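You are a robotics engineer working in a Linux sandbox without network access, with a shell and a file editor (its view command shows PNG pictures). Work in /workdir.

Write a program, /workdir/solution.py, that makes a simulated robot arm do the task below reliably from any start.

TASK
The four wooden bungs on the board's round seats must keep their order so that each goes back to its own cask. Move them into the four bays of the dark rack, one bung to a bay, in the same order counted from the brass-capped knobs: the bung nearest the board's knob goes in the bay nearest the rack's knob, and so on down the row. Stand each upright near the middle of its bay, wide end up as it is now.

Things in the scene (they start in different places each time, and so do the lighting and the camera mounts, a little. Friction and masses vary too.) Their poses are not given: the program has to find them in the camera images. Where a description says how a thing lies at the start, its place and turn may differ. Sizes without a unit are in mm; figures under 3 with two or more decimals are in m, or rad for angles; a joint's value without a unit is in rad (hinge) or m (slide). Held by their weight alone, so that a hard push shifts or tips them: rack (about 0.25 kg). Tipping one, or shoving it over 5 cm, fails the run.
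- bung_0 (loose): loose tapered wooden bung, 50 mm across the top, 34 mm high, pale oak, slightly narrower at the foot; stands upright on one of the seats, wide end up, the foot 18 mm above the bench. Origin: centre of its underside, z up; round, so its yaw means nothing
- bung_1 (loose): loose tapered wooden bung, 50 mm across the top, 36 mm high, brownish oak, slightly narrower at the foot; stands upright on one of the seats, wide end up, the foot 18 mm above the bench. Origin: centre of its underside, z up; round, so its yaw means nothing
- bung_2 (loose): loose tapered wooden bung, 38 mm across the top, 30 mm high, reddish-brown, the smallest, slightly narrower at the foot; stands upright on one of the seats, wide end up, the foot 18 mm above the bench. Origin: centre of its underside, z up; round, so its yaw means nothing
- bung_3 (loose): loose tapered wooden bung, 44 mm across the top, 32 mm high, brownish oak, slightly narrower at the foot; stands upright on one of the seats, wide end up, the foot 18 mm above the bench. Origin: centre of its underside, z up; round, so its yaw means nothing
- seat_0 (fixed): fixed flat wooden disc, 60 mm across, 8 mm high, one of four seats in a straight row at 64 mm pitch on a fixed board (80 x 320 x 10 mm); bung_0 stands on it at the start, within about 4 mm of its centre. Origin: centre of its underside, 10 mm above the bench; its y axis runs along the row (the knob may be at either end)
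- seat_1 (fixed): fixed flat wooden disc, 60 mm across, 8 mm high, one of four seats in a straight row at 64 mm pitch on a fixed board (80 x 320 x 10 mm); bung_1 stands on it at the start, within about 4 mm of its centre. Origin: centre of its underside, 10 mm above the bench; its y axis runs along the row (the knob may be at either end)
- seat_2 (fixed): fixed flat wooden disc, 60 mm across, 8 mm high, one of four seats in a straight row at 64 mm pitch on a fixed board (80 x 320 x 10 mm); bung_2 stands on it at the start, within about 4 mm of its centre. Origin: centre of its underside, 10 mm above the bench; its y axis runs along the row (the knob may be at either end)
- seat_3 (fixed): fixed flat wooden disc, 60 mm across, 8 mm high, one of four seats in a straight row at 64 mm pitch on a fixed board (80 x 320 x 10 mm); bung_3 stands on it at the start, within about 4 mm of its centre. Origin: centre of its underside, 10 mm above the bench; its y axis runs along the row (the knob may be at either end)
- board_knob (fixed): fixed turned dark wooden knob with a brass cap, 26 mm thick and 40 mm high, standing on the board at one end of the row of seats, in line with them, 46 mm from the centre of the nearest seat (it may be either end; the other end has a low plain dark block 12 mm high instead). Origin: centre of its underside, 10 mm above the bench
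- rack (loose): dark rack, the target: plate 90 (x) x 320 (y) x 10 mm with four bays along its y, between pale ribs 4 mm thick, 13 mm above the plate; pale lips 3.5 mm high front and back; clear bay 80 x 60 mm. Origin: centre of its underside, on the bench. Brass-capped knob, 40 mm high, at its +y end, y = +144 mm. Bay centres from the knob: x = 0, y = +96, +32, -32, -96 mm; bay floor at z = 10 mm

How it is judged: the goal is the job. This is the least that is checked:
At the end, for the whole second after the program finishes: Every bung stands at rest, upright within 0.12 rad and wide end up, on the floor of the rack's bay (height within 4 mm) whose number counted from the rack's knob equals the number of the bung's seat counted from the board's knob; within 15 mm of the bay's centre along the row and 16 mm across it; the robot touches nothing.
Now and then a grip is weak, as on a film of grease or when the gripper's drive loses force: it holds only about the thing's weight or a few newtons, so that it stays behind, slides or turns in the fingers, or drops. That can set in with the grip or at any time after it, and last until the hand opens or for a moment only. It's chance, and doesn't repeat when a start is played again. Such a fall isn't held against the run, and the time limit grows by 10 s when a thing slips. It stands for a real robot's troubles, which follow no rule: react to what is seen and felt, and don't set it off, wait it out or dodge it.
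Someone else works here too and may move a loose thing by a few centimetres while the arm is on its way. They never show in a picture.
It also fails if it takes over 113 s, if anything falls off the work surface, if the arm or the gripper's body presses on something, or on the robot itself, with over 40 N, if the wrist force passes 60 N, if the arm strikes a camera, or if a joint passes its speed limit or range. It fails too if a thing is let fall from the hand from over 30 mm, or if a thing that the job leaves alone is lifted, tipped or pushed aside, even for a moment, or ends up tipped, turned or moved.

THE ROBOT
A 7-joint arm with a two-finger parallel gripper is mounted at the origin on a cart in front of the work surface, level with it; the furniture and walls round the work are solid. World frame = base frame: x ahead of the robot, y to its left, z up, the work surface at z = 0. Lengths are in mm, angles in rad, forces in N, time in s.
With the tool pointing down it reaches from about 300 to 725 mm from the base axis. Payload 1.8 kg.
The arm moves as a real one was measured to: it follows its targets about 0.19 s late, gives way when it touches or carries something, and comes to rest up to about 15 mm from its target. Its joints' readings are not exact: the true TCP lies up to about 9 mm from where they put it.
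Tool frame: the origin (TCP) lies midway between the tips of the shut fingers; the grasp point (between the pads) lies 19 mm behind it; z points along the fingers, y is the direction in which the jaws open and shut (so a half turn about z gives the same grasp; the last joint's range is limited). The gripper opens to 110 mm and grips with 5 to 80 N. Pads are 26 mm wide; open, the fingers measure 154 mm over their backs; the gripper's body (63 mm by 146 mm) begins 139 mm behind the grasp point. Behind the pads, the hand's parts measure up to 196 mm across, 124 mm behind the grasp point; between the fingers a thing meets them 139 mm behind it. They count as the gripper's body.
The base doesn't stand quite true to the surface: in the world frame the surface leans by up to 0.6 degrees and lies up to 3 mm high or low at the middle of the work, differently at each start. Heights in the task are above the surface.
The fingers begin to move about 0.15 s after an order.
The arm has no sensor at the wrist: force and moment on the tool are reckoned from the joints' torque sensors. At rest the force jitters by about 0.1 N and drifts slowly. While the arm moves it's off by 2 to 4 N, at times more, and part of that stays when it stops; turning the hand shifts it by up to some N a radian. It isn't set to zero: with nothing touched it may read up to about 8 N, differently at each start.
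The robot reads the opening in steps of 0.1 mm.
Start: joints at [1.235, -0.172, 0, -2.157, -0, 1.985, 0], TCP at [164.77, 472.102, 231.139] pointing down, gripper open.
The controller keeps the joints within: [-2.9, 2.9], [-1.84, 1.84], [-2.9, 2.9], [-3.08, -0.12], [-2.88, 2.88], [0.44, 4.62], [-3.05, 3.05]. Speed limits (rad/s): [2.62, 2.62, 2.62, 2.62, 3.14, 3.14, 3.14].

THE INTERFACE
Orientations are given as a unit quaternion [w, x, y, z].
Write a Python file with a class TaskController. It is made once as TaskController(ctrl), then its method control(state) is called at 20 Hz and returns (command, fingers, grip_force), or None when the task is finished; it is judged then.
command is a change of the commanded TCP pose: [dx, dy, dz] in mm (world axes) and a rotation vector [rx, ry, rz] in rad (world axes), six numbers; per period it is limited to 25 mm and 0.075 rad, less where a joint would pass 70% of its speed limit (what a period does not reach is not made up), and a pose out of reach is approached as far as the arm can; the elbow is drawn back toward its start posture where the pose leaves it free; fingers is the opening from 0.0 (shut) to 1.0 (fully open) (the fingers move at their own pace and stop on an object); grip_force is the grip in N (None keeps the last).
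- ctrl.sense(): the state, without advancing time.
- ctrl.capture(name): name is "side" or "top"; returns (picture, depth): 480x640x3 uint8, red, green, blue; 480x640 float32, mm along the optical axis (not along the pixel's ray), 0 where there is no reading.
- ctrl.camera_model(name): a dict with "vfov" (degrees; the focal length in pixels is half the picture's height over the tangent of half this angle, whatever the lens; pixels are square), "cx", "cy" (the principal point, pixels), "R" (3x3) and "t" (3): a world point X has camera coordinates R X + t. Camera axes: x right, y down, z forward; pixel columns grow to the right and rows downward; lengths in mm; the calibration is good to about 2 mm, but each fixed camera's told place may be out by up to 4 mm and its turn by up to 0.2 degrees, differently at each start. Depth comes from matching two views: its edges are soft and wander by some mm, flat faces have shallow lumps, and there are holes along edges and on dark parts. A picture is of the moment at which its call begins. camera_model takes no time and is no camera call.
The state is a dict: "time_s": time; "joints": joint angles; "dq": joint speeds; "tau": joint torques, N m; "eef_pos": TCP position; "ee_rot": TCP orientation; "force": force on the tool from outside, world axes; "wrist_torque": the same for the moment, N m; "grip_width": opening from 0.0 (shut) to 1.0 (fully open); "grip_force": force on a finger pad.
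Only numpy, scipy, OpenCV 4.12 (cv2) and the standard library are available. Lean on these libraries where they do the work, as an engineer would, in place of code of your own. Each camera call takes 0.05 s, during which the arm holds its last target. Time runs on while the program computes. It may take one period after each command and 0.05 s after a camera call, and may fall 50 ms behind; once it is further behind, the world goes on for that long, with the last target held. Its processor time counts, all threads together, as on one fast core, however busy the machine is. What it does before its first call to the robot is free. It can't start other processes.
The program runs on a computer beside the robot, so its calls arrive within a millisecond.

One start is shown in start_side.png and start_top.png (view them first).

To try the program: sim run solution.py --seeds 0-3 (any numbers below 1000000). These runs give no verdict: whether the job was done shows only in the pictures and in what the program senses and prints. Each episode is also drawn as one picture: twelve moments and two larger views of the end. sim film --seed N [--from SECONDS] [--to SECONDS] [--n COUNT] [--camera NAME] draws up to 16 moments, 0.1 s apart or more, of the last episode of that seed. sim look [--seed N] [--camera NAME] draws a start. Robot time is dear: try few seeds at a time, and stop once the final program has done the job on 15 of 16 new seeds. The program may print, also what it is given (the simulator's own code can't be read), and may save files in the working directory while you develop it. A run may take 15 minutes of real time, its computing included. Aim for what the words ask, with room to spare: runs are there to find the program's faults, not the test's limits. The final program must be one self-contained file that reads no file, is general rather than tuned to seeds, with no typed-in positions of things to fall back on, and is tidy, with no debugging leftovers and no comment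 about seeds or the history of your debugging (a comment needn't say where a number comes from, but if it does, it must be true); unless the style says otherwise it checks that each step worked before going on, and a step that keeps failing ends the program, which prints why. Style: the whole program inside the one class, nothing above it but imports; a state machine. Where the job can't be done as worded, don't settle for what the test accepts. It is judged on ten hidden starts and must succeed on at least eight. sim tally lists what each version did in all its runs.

View /workdir/start_side.png

View /workdir/start_top.png

```bash
cd /workdir; ls -la; sim --help; sim run --help; sim look --help; sim film --help; nproc; python3 -c "import cv2,scipy,numpy;print(cv2.__version__,scipy.__version__,numpy.__version__)"; python3 -c "import matplotlib"
```

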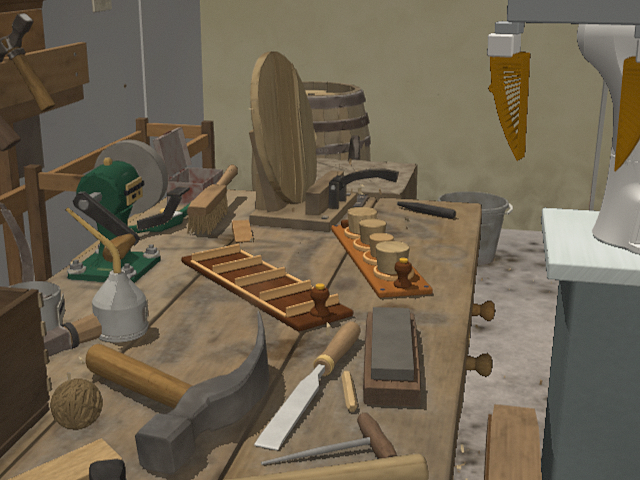

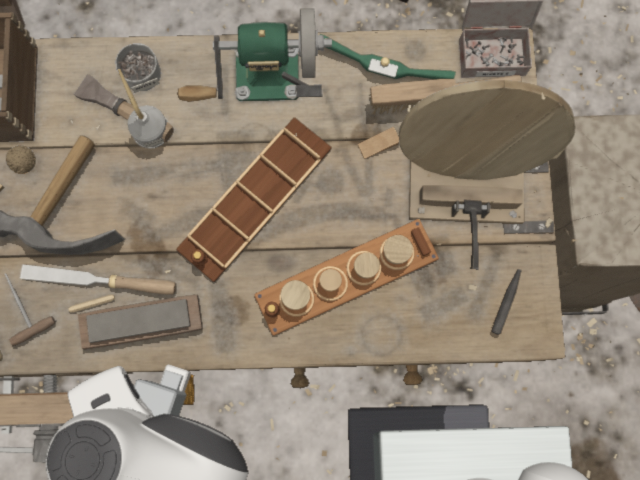

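```text
total 864
drwxr-xr-x  3 agent agent   4096 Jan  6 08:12 .
drwxr-xr-x 23 root  root    4096 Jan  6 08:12 ..
drwxr-xr-x  2 agent agent   4096 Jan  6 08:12 pics
-rw-r--r--  1 agent agent 477905 Jan  1  1970 start_side.png
-rw-r--r--  1 agent agent 389698 Jan  1  1970 start_top.png
usage: sim [-h] {run,look,film,tally} ...

positional arguments:
  {run,look,film,tally}

options:
  -h, --help            show this help message and exit
usage: sim run [-h] [--seeds SEEDS] [--film] program

positional arguments:
  program

options:
  -h, --help     show this help message and exit
  --seeds SEEDS
  --film
usage: sim look [-h] [--seed SEED] [--camera CAMERA]

options:
  -h, --help       show this help message and exit
  --seed SEED
  --camera CAMERA
usage: sim film [-h] [--seed SEED] [--from START] [--to STOP] [--n N]
                [--camera CAMERA]

options:
  -h, --help       show this help message and exit
  --seed SEED
  --from START
  --to STOP
  --n N
  --camera CAMERA
4
4.12.0 1.16.1 2.3.5
Traceback (most recent call last):
  File "<string>", line 1, in <module>
    import matplotlib
ModuleNotFoundError: No module named 'matplotlib'
```

```bash
cd /workdir; mkdir -p data; cat > cap.py <<'E'
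import numpy as np, pickle, time, os
class TaskController:
    def __init__(s, ctrl):
        s.c=ctrl
    def control(s, st):
        d={'st':st}
        for n in ('top','side'):
            d[n]=[s.c.capture(n) for _ in range(3)]
            d[n+'_m']=s.c.camera_model(n)
        k=len(os.listdir('data'))
        pickle.dump(d,open('data/s%02d.pkl'%k,'wb'))
        if k==0: print(st, d['top_m'], d['side_m'])
        return None
E
time sim run cap.py --seeds 0-7; ls data pics; sim tally
```

```text
seed 0: ran (1.6 s)
  peaks (forces smoothed over 0.04 s; joint_speed as a share of its limit): {'wrist_N': 0.04, 'joint_speed': 0.0}
seed 1: ran (1.6 s)
  peaks (forces smoothed over 0.04 s; joint_speed as a share of its limit): {'wrist_N': 0.03, 'joint_speed': 0.0}
  printed:
    {'time_s': 0.0, 'joints': array([ 1.23500228e+00, -1.72488989e-01, -6.68445565e-04, -2.15579167e+00,
            3.42412191e-06,  1.98529400e+00, -5.24993139e-06]), 'dq': array([-0.00226346,  0.00019537,  0.00291835,  0.00228314,  0.00170348,
            0.00106416,  0.0011182 ]), 'tau': array([  0.55728019, -26.91479165,   0.43200318,  26.1989039 ,
             0.76546741,   3.19653548,  -0.16884572]), 'eef_pos': array([165.25555302, 472.53351951, 231.97818219]), 'ee_rot': array([-6.24267868e-04,  8.15516946e-01,  5.78732335e-01,  7.77861325e-04]), 'force': array([-0.07972894, -3.46727708, -1.05760677]), 'wrist_torque': array([-0.16164648,  0.04597649, -0.15988041]), 'grip_force': 0.0, 'grip_width': 0.9995294117647058} {'vfov': 34.261486620257834, 'cx': 310.23124672596174, 'cy': 238.70377951154236, 'R': array([[-0.01904493, -0.99980424,  0.00536426],
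           [-0.98510032,  0.01784709, -0.17105217],
           [ 0.17092295, -0.00854201, -0.98524737]]), 't': array([ 267.57104903,  463.06810102, 1272.09035953])} {'vfov': 31.026121118039107, 'cx': 320.28300772603, 'cy': 234.93250073526087, 'R': array([[-9.80948055e-01, -1.94270199e-01, -5.24843452e-05],
           [-6.16326060e-02,  3.11463899e-01, -9.48257171e-01],
           [ 1.84234456e-01, -9.30187793e-01, -3.17503284e-01]]), 't': array([ 514.87586504,  -12.87766452, 1502.65913887])}
seed 2: ran (1.6 s)
  peaks (forces smoothed over 0.04 s; joint_speed as a share of its limit): {'wrist_N': 0.04, 'joint_speed': 0.0}
seed 3: ran (1.6 s)
  peaks (forces smoothed over 0.04 s; joint_speed as a share of its limit): {'wrist_N': 0.07, 'joint_speed': 0.0}
seed 4: ran (1.6 s)
  peaks (forces smoothed over 0.04 s; joint_speed as a share of its limit): {'wrist_N': 0.05, 'joint_speed': 0.0}
seed 5: ran (1.6 s)
  peaks (forces smoothed over 0.04 s; joint_speed as a share of its limit): {'wrist_N': 0.04, 'joint_speed': 0.0}
seed 6: ran (1.6 s)
  peaks (forces smoothed over 0.04 s; joint_speed as a share of its limit): {'wrist_N': 0.04, 'joint_speed': 0.0}
seed 7: ran (1.6 s)
  peaks (forces smoothed over 0.04 s; joint_speed as a share of its limit): {'wrist_N': 0.07, 'joint_speed': 0.0}
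8 run
data:
s00.pkl
s01.pkl
s02.pkl
s03.pkl
s04.pkl
s05.pkl
s06.pkl
s07.pkl

pics:
version 1, cap.py: 8 runs, on seeds 0-7; peak wrist force 0 N, highest fall 0 mm, largest shift of a thing to be left alone 0 mm
The program as it stands hasn't run.

real	0m18.173s
user	0m0.032s
sys	0m0.004s
```

```bash
cd /workdir; cat > v.py <<'E'
import pickle,numpy as np,cv2
D=[pickle.load(open('data/s%02d.pkl'%k,'rb')) for k in range(8)]
for n in('top','side'):
    im=[d[n][0][0][...,::-1] for d in D]
    cv2.imwrite(n+'_all.png',np.vstack([np.hstack(im[i:i+3]) for i in (0,3)]+[np.hstack(im[6:8]+[im[0]*0])]))
for d in D:
    for n in('top','side'):
        m=d[n+'_m'];print(n,np.round(-m['R'].T@m['t']),round(m['vfov'],1),np.round(m['R'][2],2),end='  ')
    print()
d=D[0]
out=[]
for n in('top','side'):
    m=d[n+'_m'];z=d[n][0][1];f=240/np.tan(np.radians(m['vfov'])/2)
    v,u=np.mgrid[:480,:640]
    P=(np.dstack([(u-m['cx'])/f*z,(v-m['cy'])/f*z,z])-m['t'])@m['R']
    h=cv2.applyColorMap(np.clip((P[...,2]+10)*255/80,0,255).astype('uint8'),cv2.COLORMAP_TURBO);h[z==0]=0
    out.append(np.vstack([h,d[n][0][0][...,::-1]]))
    print(np.std((d[n][0][1]-d[n][1][1])[(d[n][0][1]>0)&(d[n][1][1]>0)]),np.median(np.abs(d[n][0][1]-d[n][1][1])))
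cv2.imwrite('h.png',np.hstack(out))
E
python3 v.py
```

View /workdir/top_all.png

View /workdir/side_all.png

View /workdir/h.png

```text
top [ 244.  270. 1331.] 34.3 [ 0.17 -0.01 -0.99]  side [ 227. 1502.  465.] 31.0 [ 0.18 -0.93 -0.32]  
top [ 231.  273. 1335.] 34.3 [ 0.2   0.   -0.98]  side [ 206. 1494.  450.] 31.0 [ 0.2  -0.93 -0.3 ]  
top [ 215.  253. 1355.] 34.3 [ 0.2   0.01 -0.98]  side [ 227. 1492.  466.] 31.0 [ 0.21 -0.93 -0.31]  
top [ 219.  258. 1346.] 34.3 [ 0.2   0.01 -0.98]  side [ 201. 1491.  453.] 31.0 [ 0.22 -0.92 -0.32]  
top [ 242.  270. 1331.] 34.3 [ 0.2  -0.01 -0.98]  side [ 215. 1504.  466.] 31.0 [ 0.21 -0.93 -0.3 ]  
top [ 209.  257. 1355.] 34.3 [ 0.21  0.   -0.98]  side [ 236. 1488.  458.] 31.0 [ 0.19 -0.93 -0.32]  
top [ 227.  247. 1360.] 34.3 [ 0.19  0.01 -0.98]  side [ 213. 1489.  470.] 31.0 [ 0.21 -0.92 -0.33]  
top [ 228.  269. 1326.] 34.3 [ 0.19 -0.02 -0.98]  side [ 206. 1473.  444.] 31.0 [ 0.21 -0.93 -0.3 ]  
9.222465 3.6967773
16.463383 3.4277344
```

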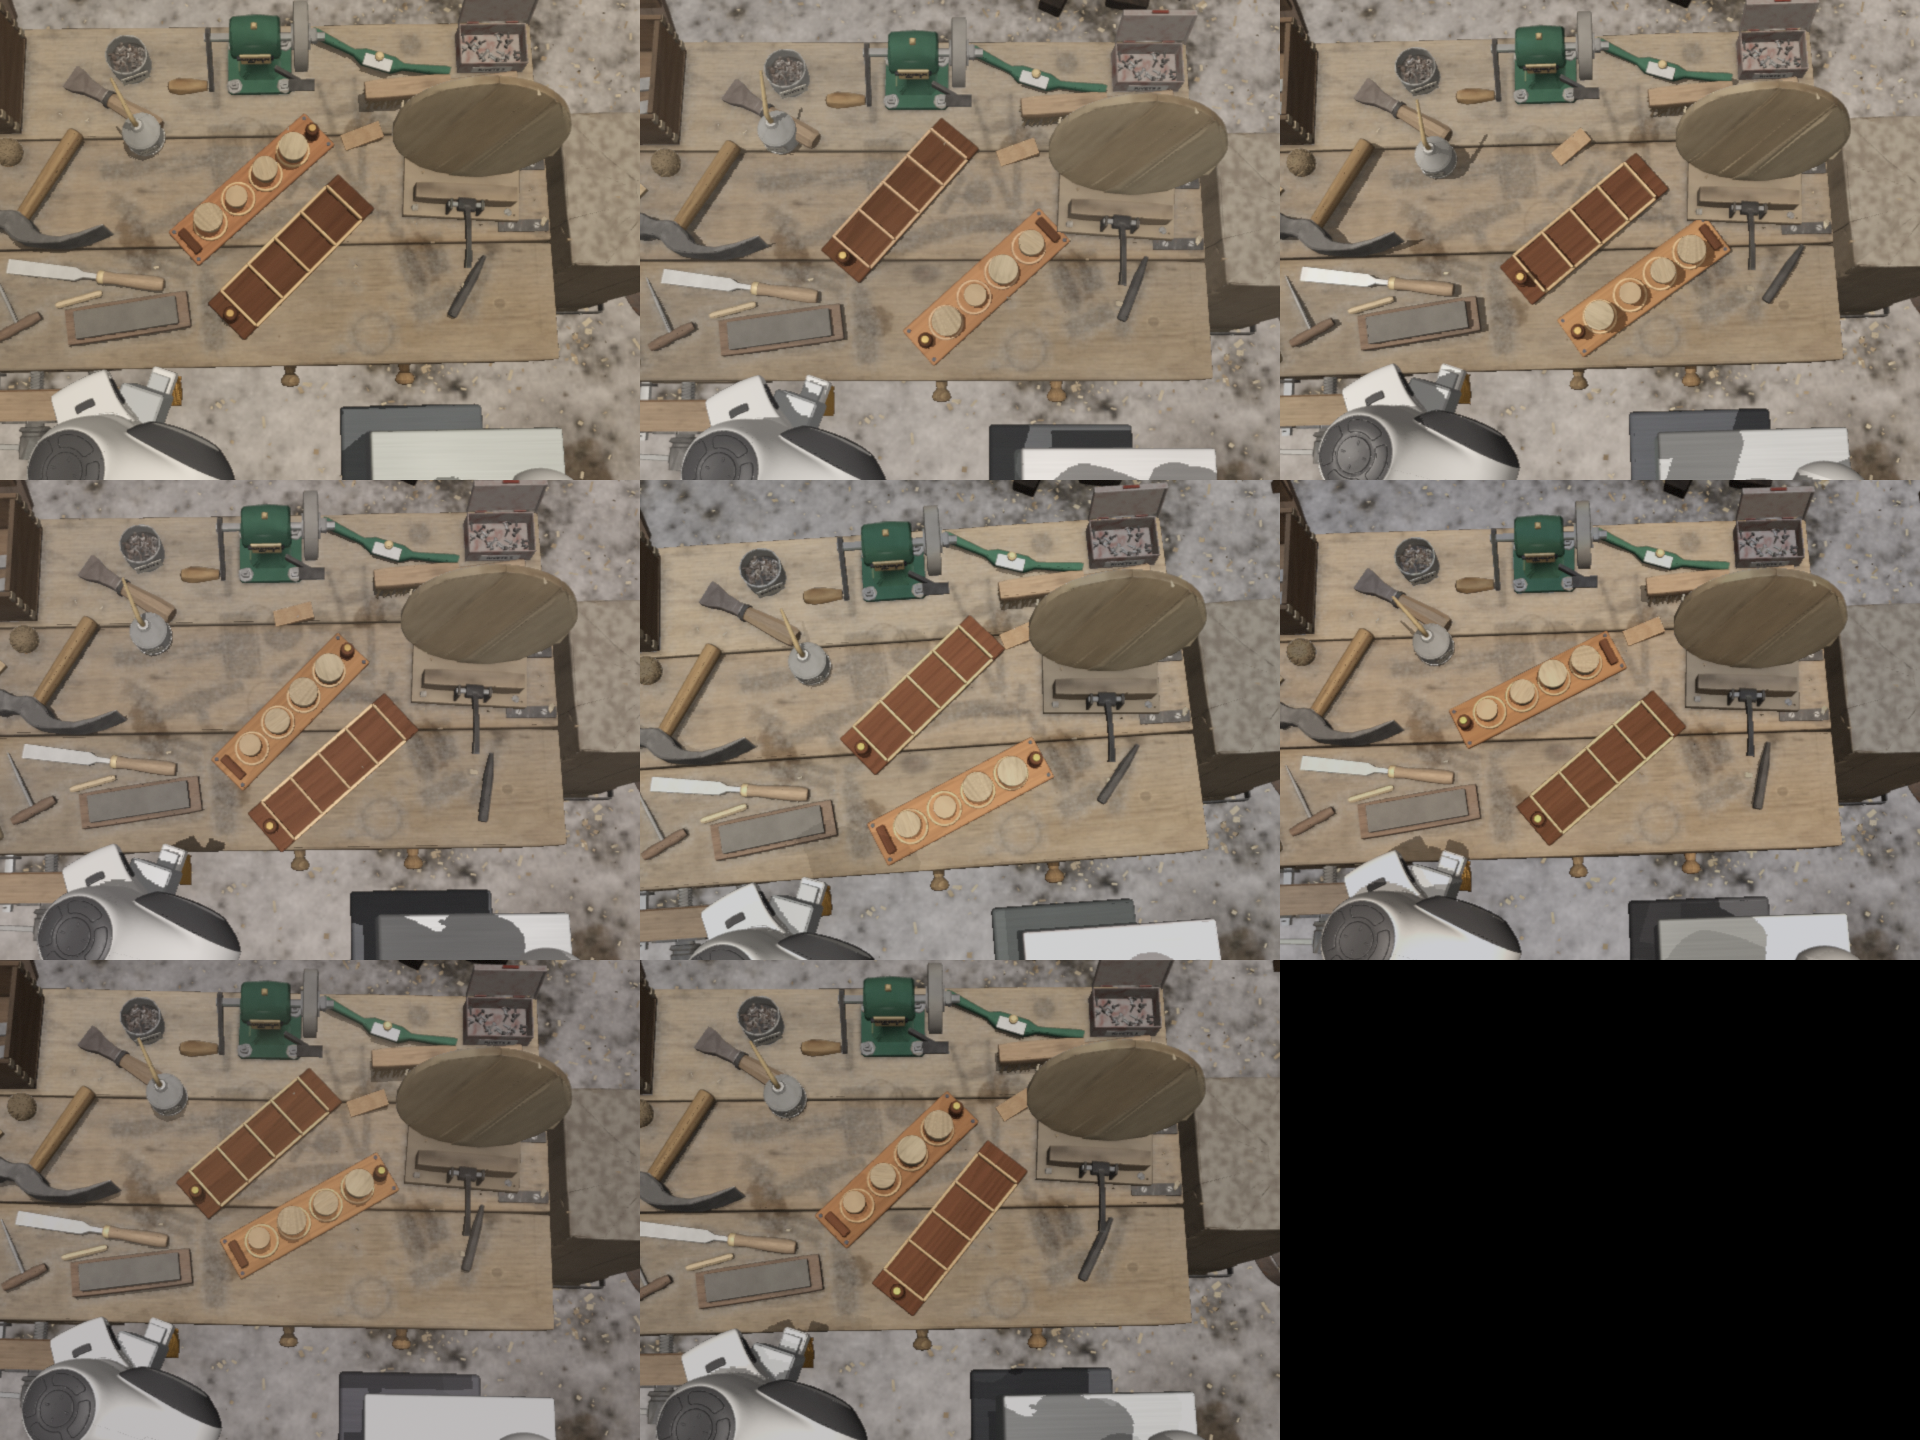

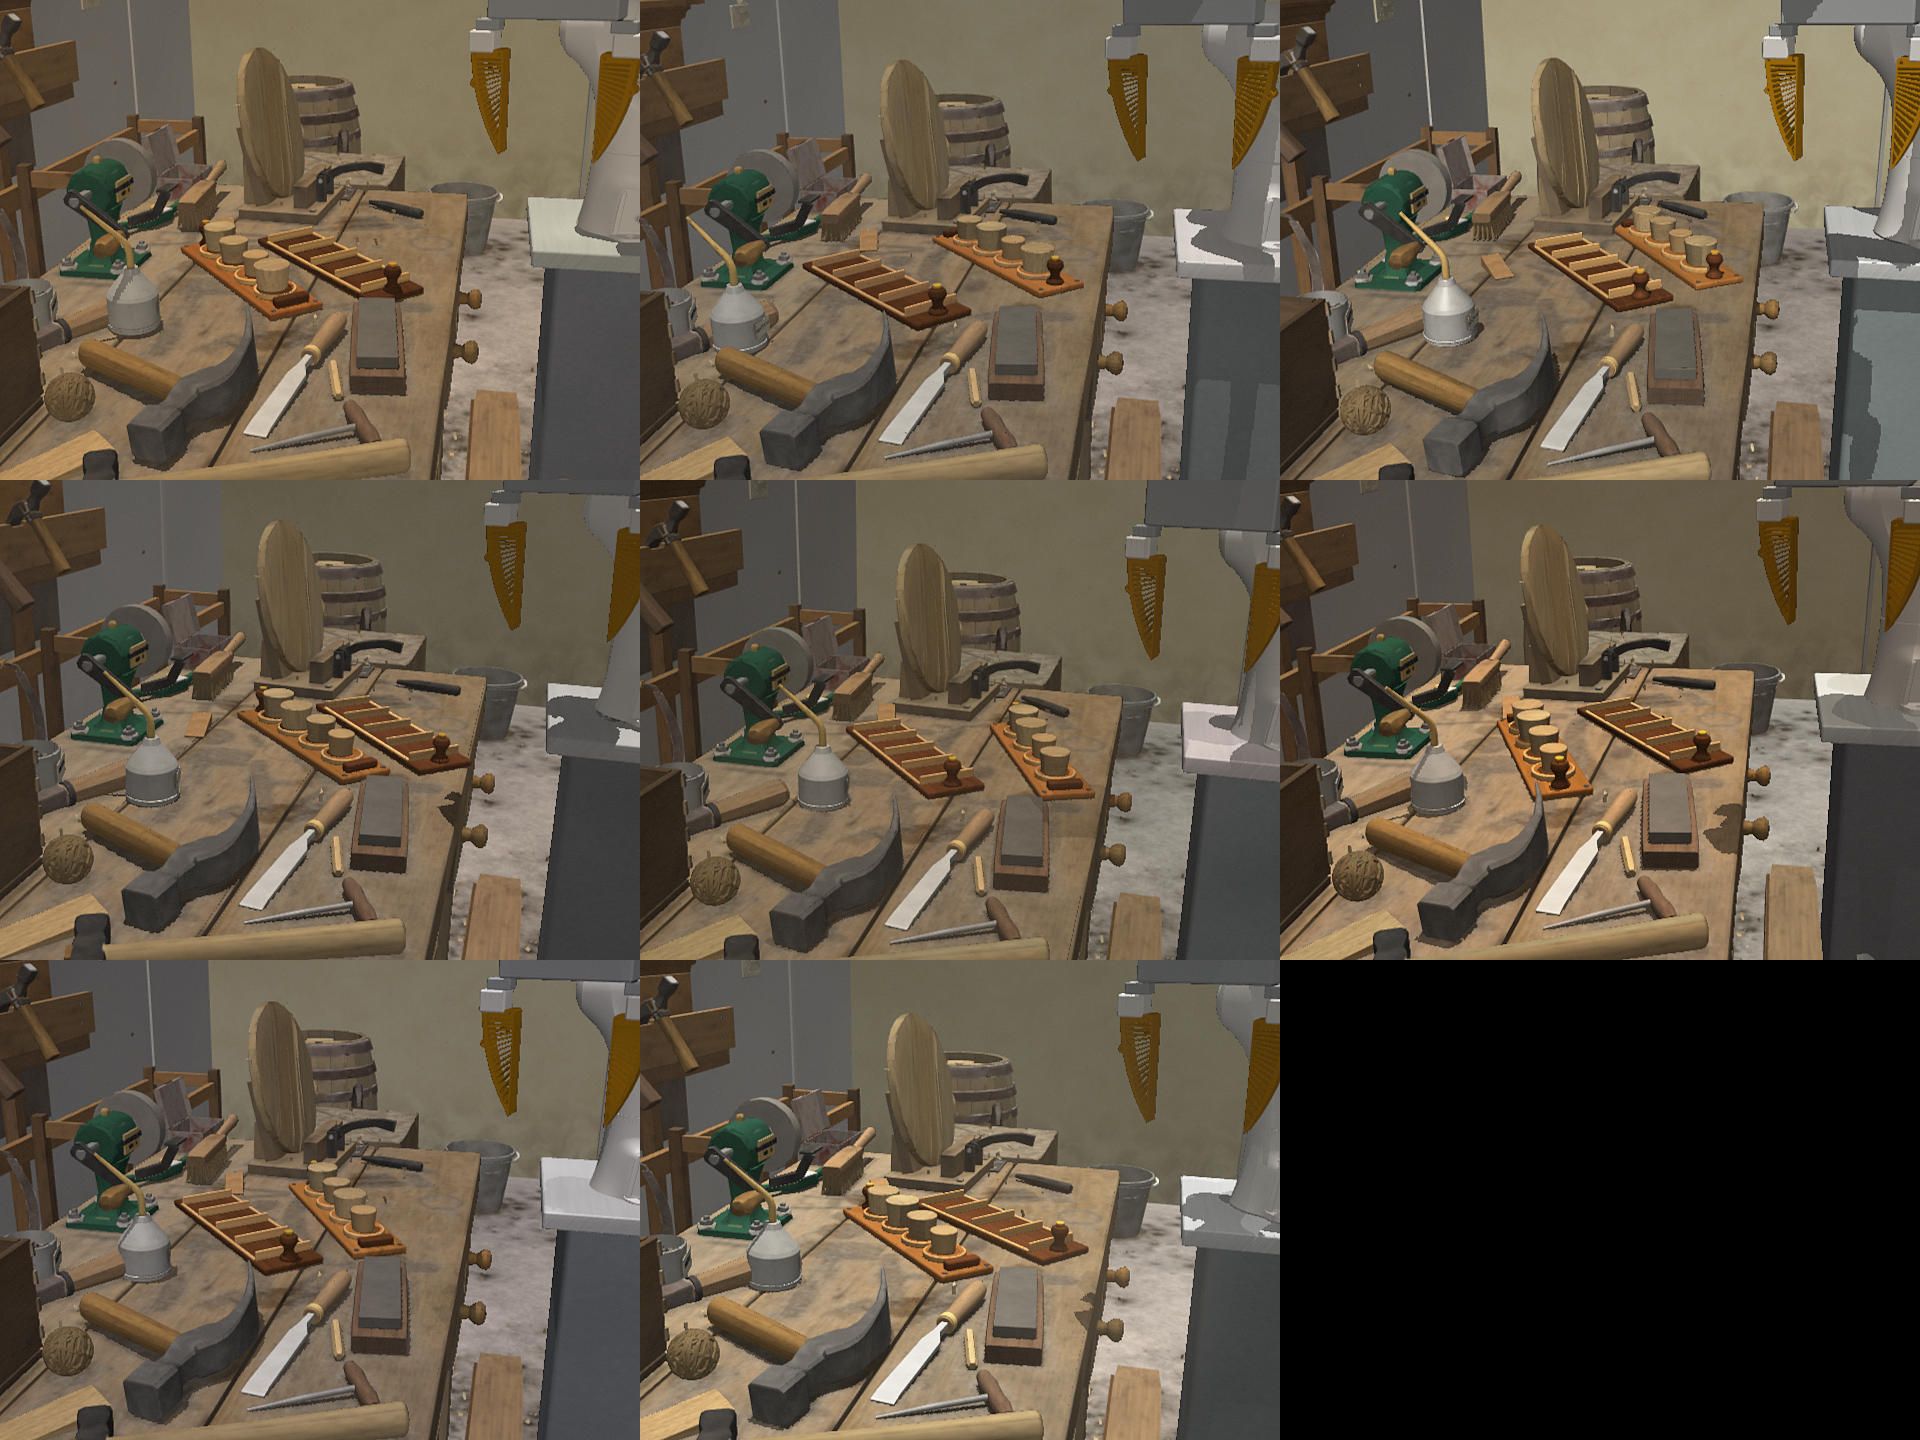

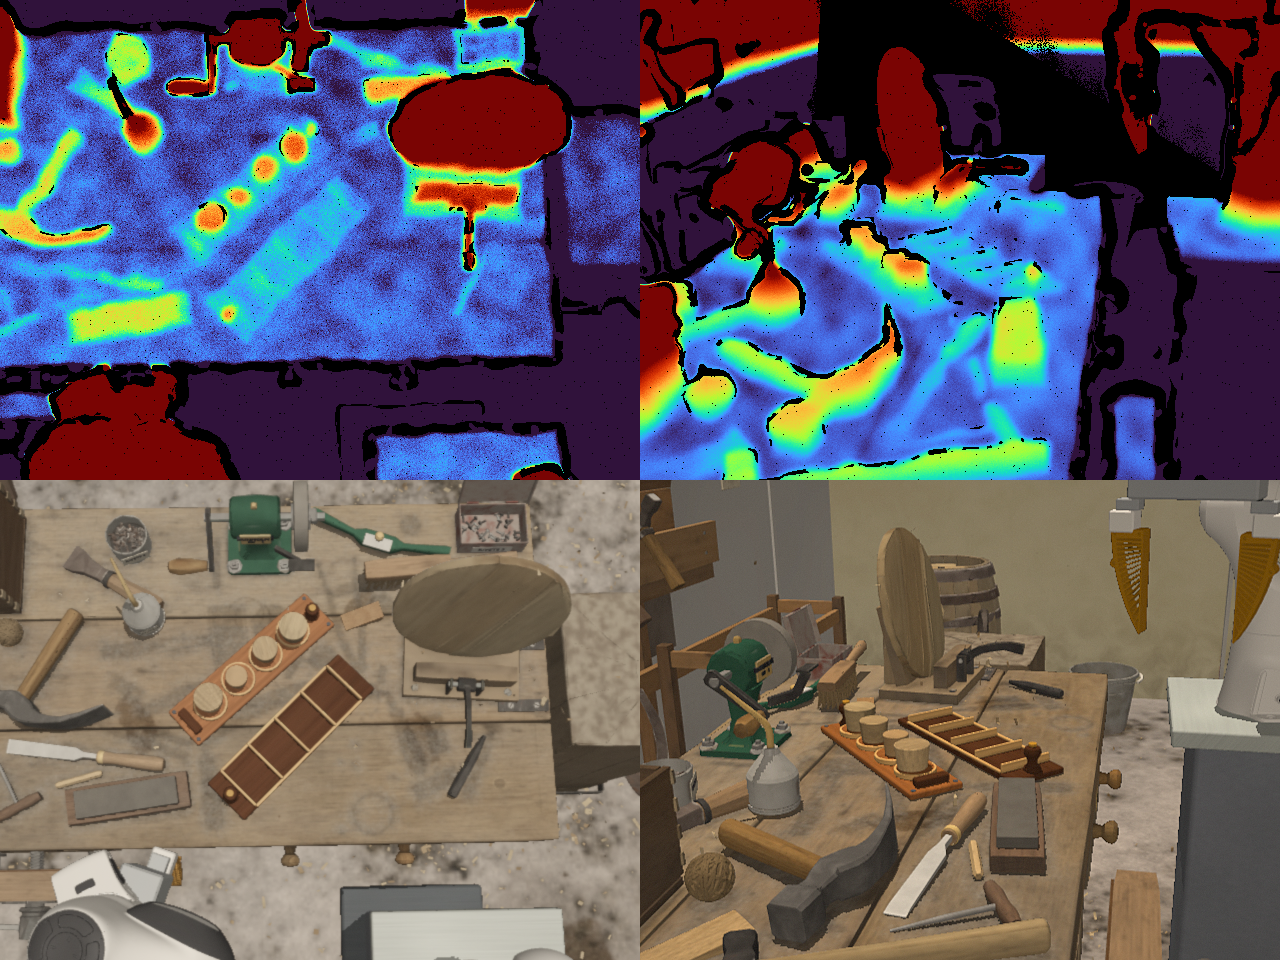

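```bash
cd /workdir; mkdir -p d2; cat > exp.py <<'E'
import numpy as np, pickle, os, time
from scipy.spatial.transform import Rotation as Ro
class TaskController:
    def __init__(s, ctrl):
        s.c=ctrl; s.g=s.run(); s.log=[]; s.shots=[]; s.f=1.0
    def control(s, st):
        s.st=st
        try: c=next(s.g)
        except StopIteration:
            pickle.dump(dict(log=s.log,shots=s.shots,top_m=s.c.camera_model('top'),side_m=s.c.camera_model('side')),open('d2/e%d.pkl'%time.time_ns(),'wb'));return None
        s.log.append((st,s.p.copy(),s.R.as_quat()))
        return c,s.f,20
    def go(s,p,yaw,tilt=(0,0,0),T=1.5,wait=1.2):
        R=Ro.from_rotvec(np.radians(tilt))*Ro.from_euler('z',yaw,degrees=True)*Ro.from_euler('x',np.pi)
        d=np.array(p)-s.p; r=(R*s.R.inv()).as_rotvec(); n=int(T*20)
        u=np.linspace(0,1,n+1);w=np.diff(u*u*(3-2*u))
        for k in w:
            s.p=s.p+d*k; s.R=Ro.from_rotvec(r*k)*s.R
            yield np.r_[d*k,r*k]
        for _ in range(int(wait*20)): yield np.zeros(6)
        s.shot()
    def shot(s):
        s.shots.append(dict(st=s.c.sense(),top=s.c.capture('top'),side=s.c.capture('side'),cmd=s.p.copy()))
    def run(s):
        s.p=s.st['eef_pos'].copy(); s.R=Ro.from_quat(s.st['ee_rot'],scalar_first=True)
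        s.shot(); s.f=0
        yield from s.go([470,330,110],130,(0,-25,0),T=2)
        yield from s.go([470,330,110],130)
        yield from s.go([470,330,110],90,(0,-25,0))
        yield from s.go([580,330,110],90,(0,-25,0))
        yield from s.go([450,150,110],90,(0,-25,0))
        yield from s.go([380,380,110],90,(0,-25,0))
        s.f=.8
        yield from s.go([380,380,90],130)
        yield from s.go([450,150,90],130)
        yield from s.go([600,320,90],130)
        yield from s.go([520,420,90],130)
        yield from s.go([525,420,90],130,T=.2)
        yield from s.go([525,415,90],130,T=.2)
        yield from s.go([525,415,85],130,T=.2)
        yield from s.go([480,260,90],130,T=1)
        yield from s.go([480,260,90],30,T=2)
E
sim run exp.py --seeds 1; cat > v2.py <<'E'
import pickle,numpy as np,cv2,glob
from scipy.spatial.transform import Rotation as Ro
np.set_printoptions(precision=1,suppress=True,linewidth=150)
d=pickle.load(open(sorted(glob.glob('d2/*'))[-1],'rb'))
for n in('top','side'):
    m=d[n+'_m'];f=240/np.tan(np.radians(m['vfov'])/2);ims=[]
    for s in d['shots']:
        im=s[n][0][...,::-1].copy();c=m['R']@s['st']['eef_pos']+m['t'];u=c[:2]/c[2]*f+[m['cx'],m['cy']]
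        cv2.circle(im,tuple(int(round(x)) for x in u),2,(255,0,0),-1);ims.append(im)
    ims=[ims[i] for i in (1,2,3,4,5,6,7,8,9,10,14,15)]
    cv2.imwrite(n+'_all.png',np.vstack([np.hstack(ims[i:i+3]) for i in (0,3,6,9)]))
for s in d['shots']: print(round(s['st']['time_s'],2),s['cmd'],s['st']['eef_pos']-s['cmd'],s['st']['force'],np.round(s['st']['joints'],2).tolist())
for st,p,q in d['log'][:70:2]+d['log'][480:640:2]:
    print(round(st['time_s'],2),p,st['eef_pos']-p,np.degrees((Ro.from_quat(st['ee_rot'],scalar_first=True)*Ro.from_quat(q).inv()).as_rotvec()),st['force'],round(st['grip_width'],3))
E
python3 v2.py
```

View /workdir/top_all.png

View /workdir/side_all.png

```text
seed 1: stopped at 38.70 s: the program stopped with an error, or used up its computing time (38.7 s)
  peaks (forces smoothed over 0.04 s; joint_speed as a share of its limit): {'wrist_N': 1.35, 'joint_speed': 0.47}
  printed:
    Traceback (most recent call last):
      File "/workdir/exp.py", line 8, in control
        try: c=next(s.g)
               ~~~~^^^^^
    StopIteration
    
    During handling of the above exception, another exception occurred:
    
    Traceback (most recent call last):
      File "/workdir/exp.py", line 10, in control
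        pickle.dump(dict(log=s.log,shots=s.shots,top_m=s.c.camera_model('top'),side_m=s.c.camera_model('side')),open('d2/e%d.pkl'%time.time_ns(),'wb'));return None
        ~~~~~~~~~~~^^^^^^^^^^^^^^^^^^^^^^^^^^^^^^^^^^^^^^^^^^^^^^^^^^^^^^^^^^^^^^^^^^^^^^^^^^^^^^^^^^^^^^^^^^^^^^^^^^^^^^^^^^^^^^^^^^^^^^^^^^^^^^^^^^^^
    OSError: [Errno 27] File too large
seed 1 drawn, picture: /workdir/pics/film_9_1.png
1 run
Traceback (most recent call last):
  File "/workdir/v2.py", line 4, in <module>
    d=pickle.load(open(sorted(glob.glob('d2/*'))[-1],'rb'))
_pickle.UnpicklingError: pickle data was truncated
```

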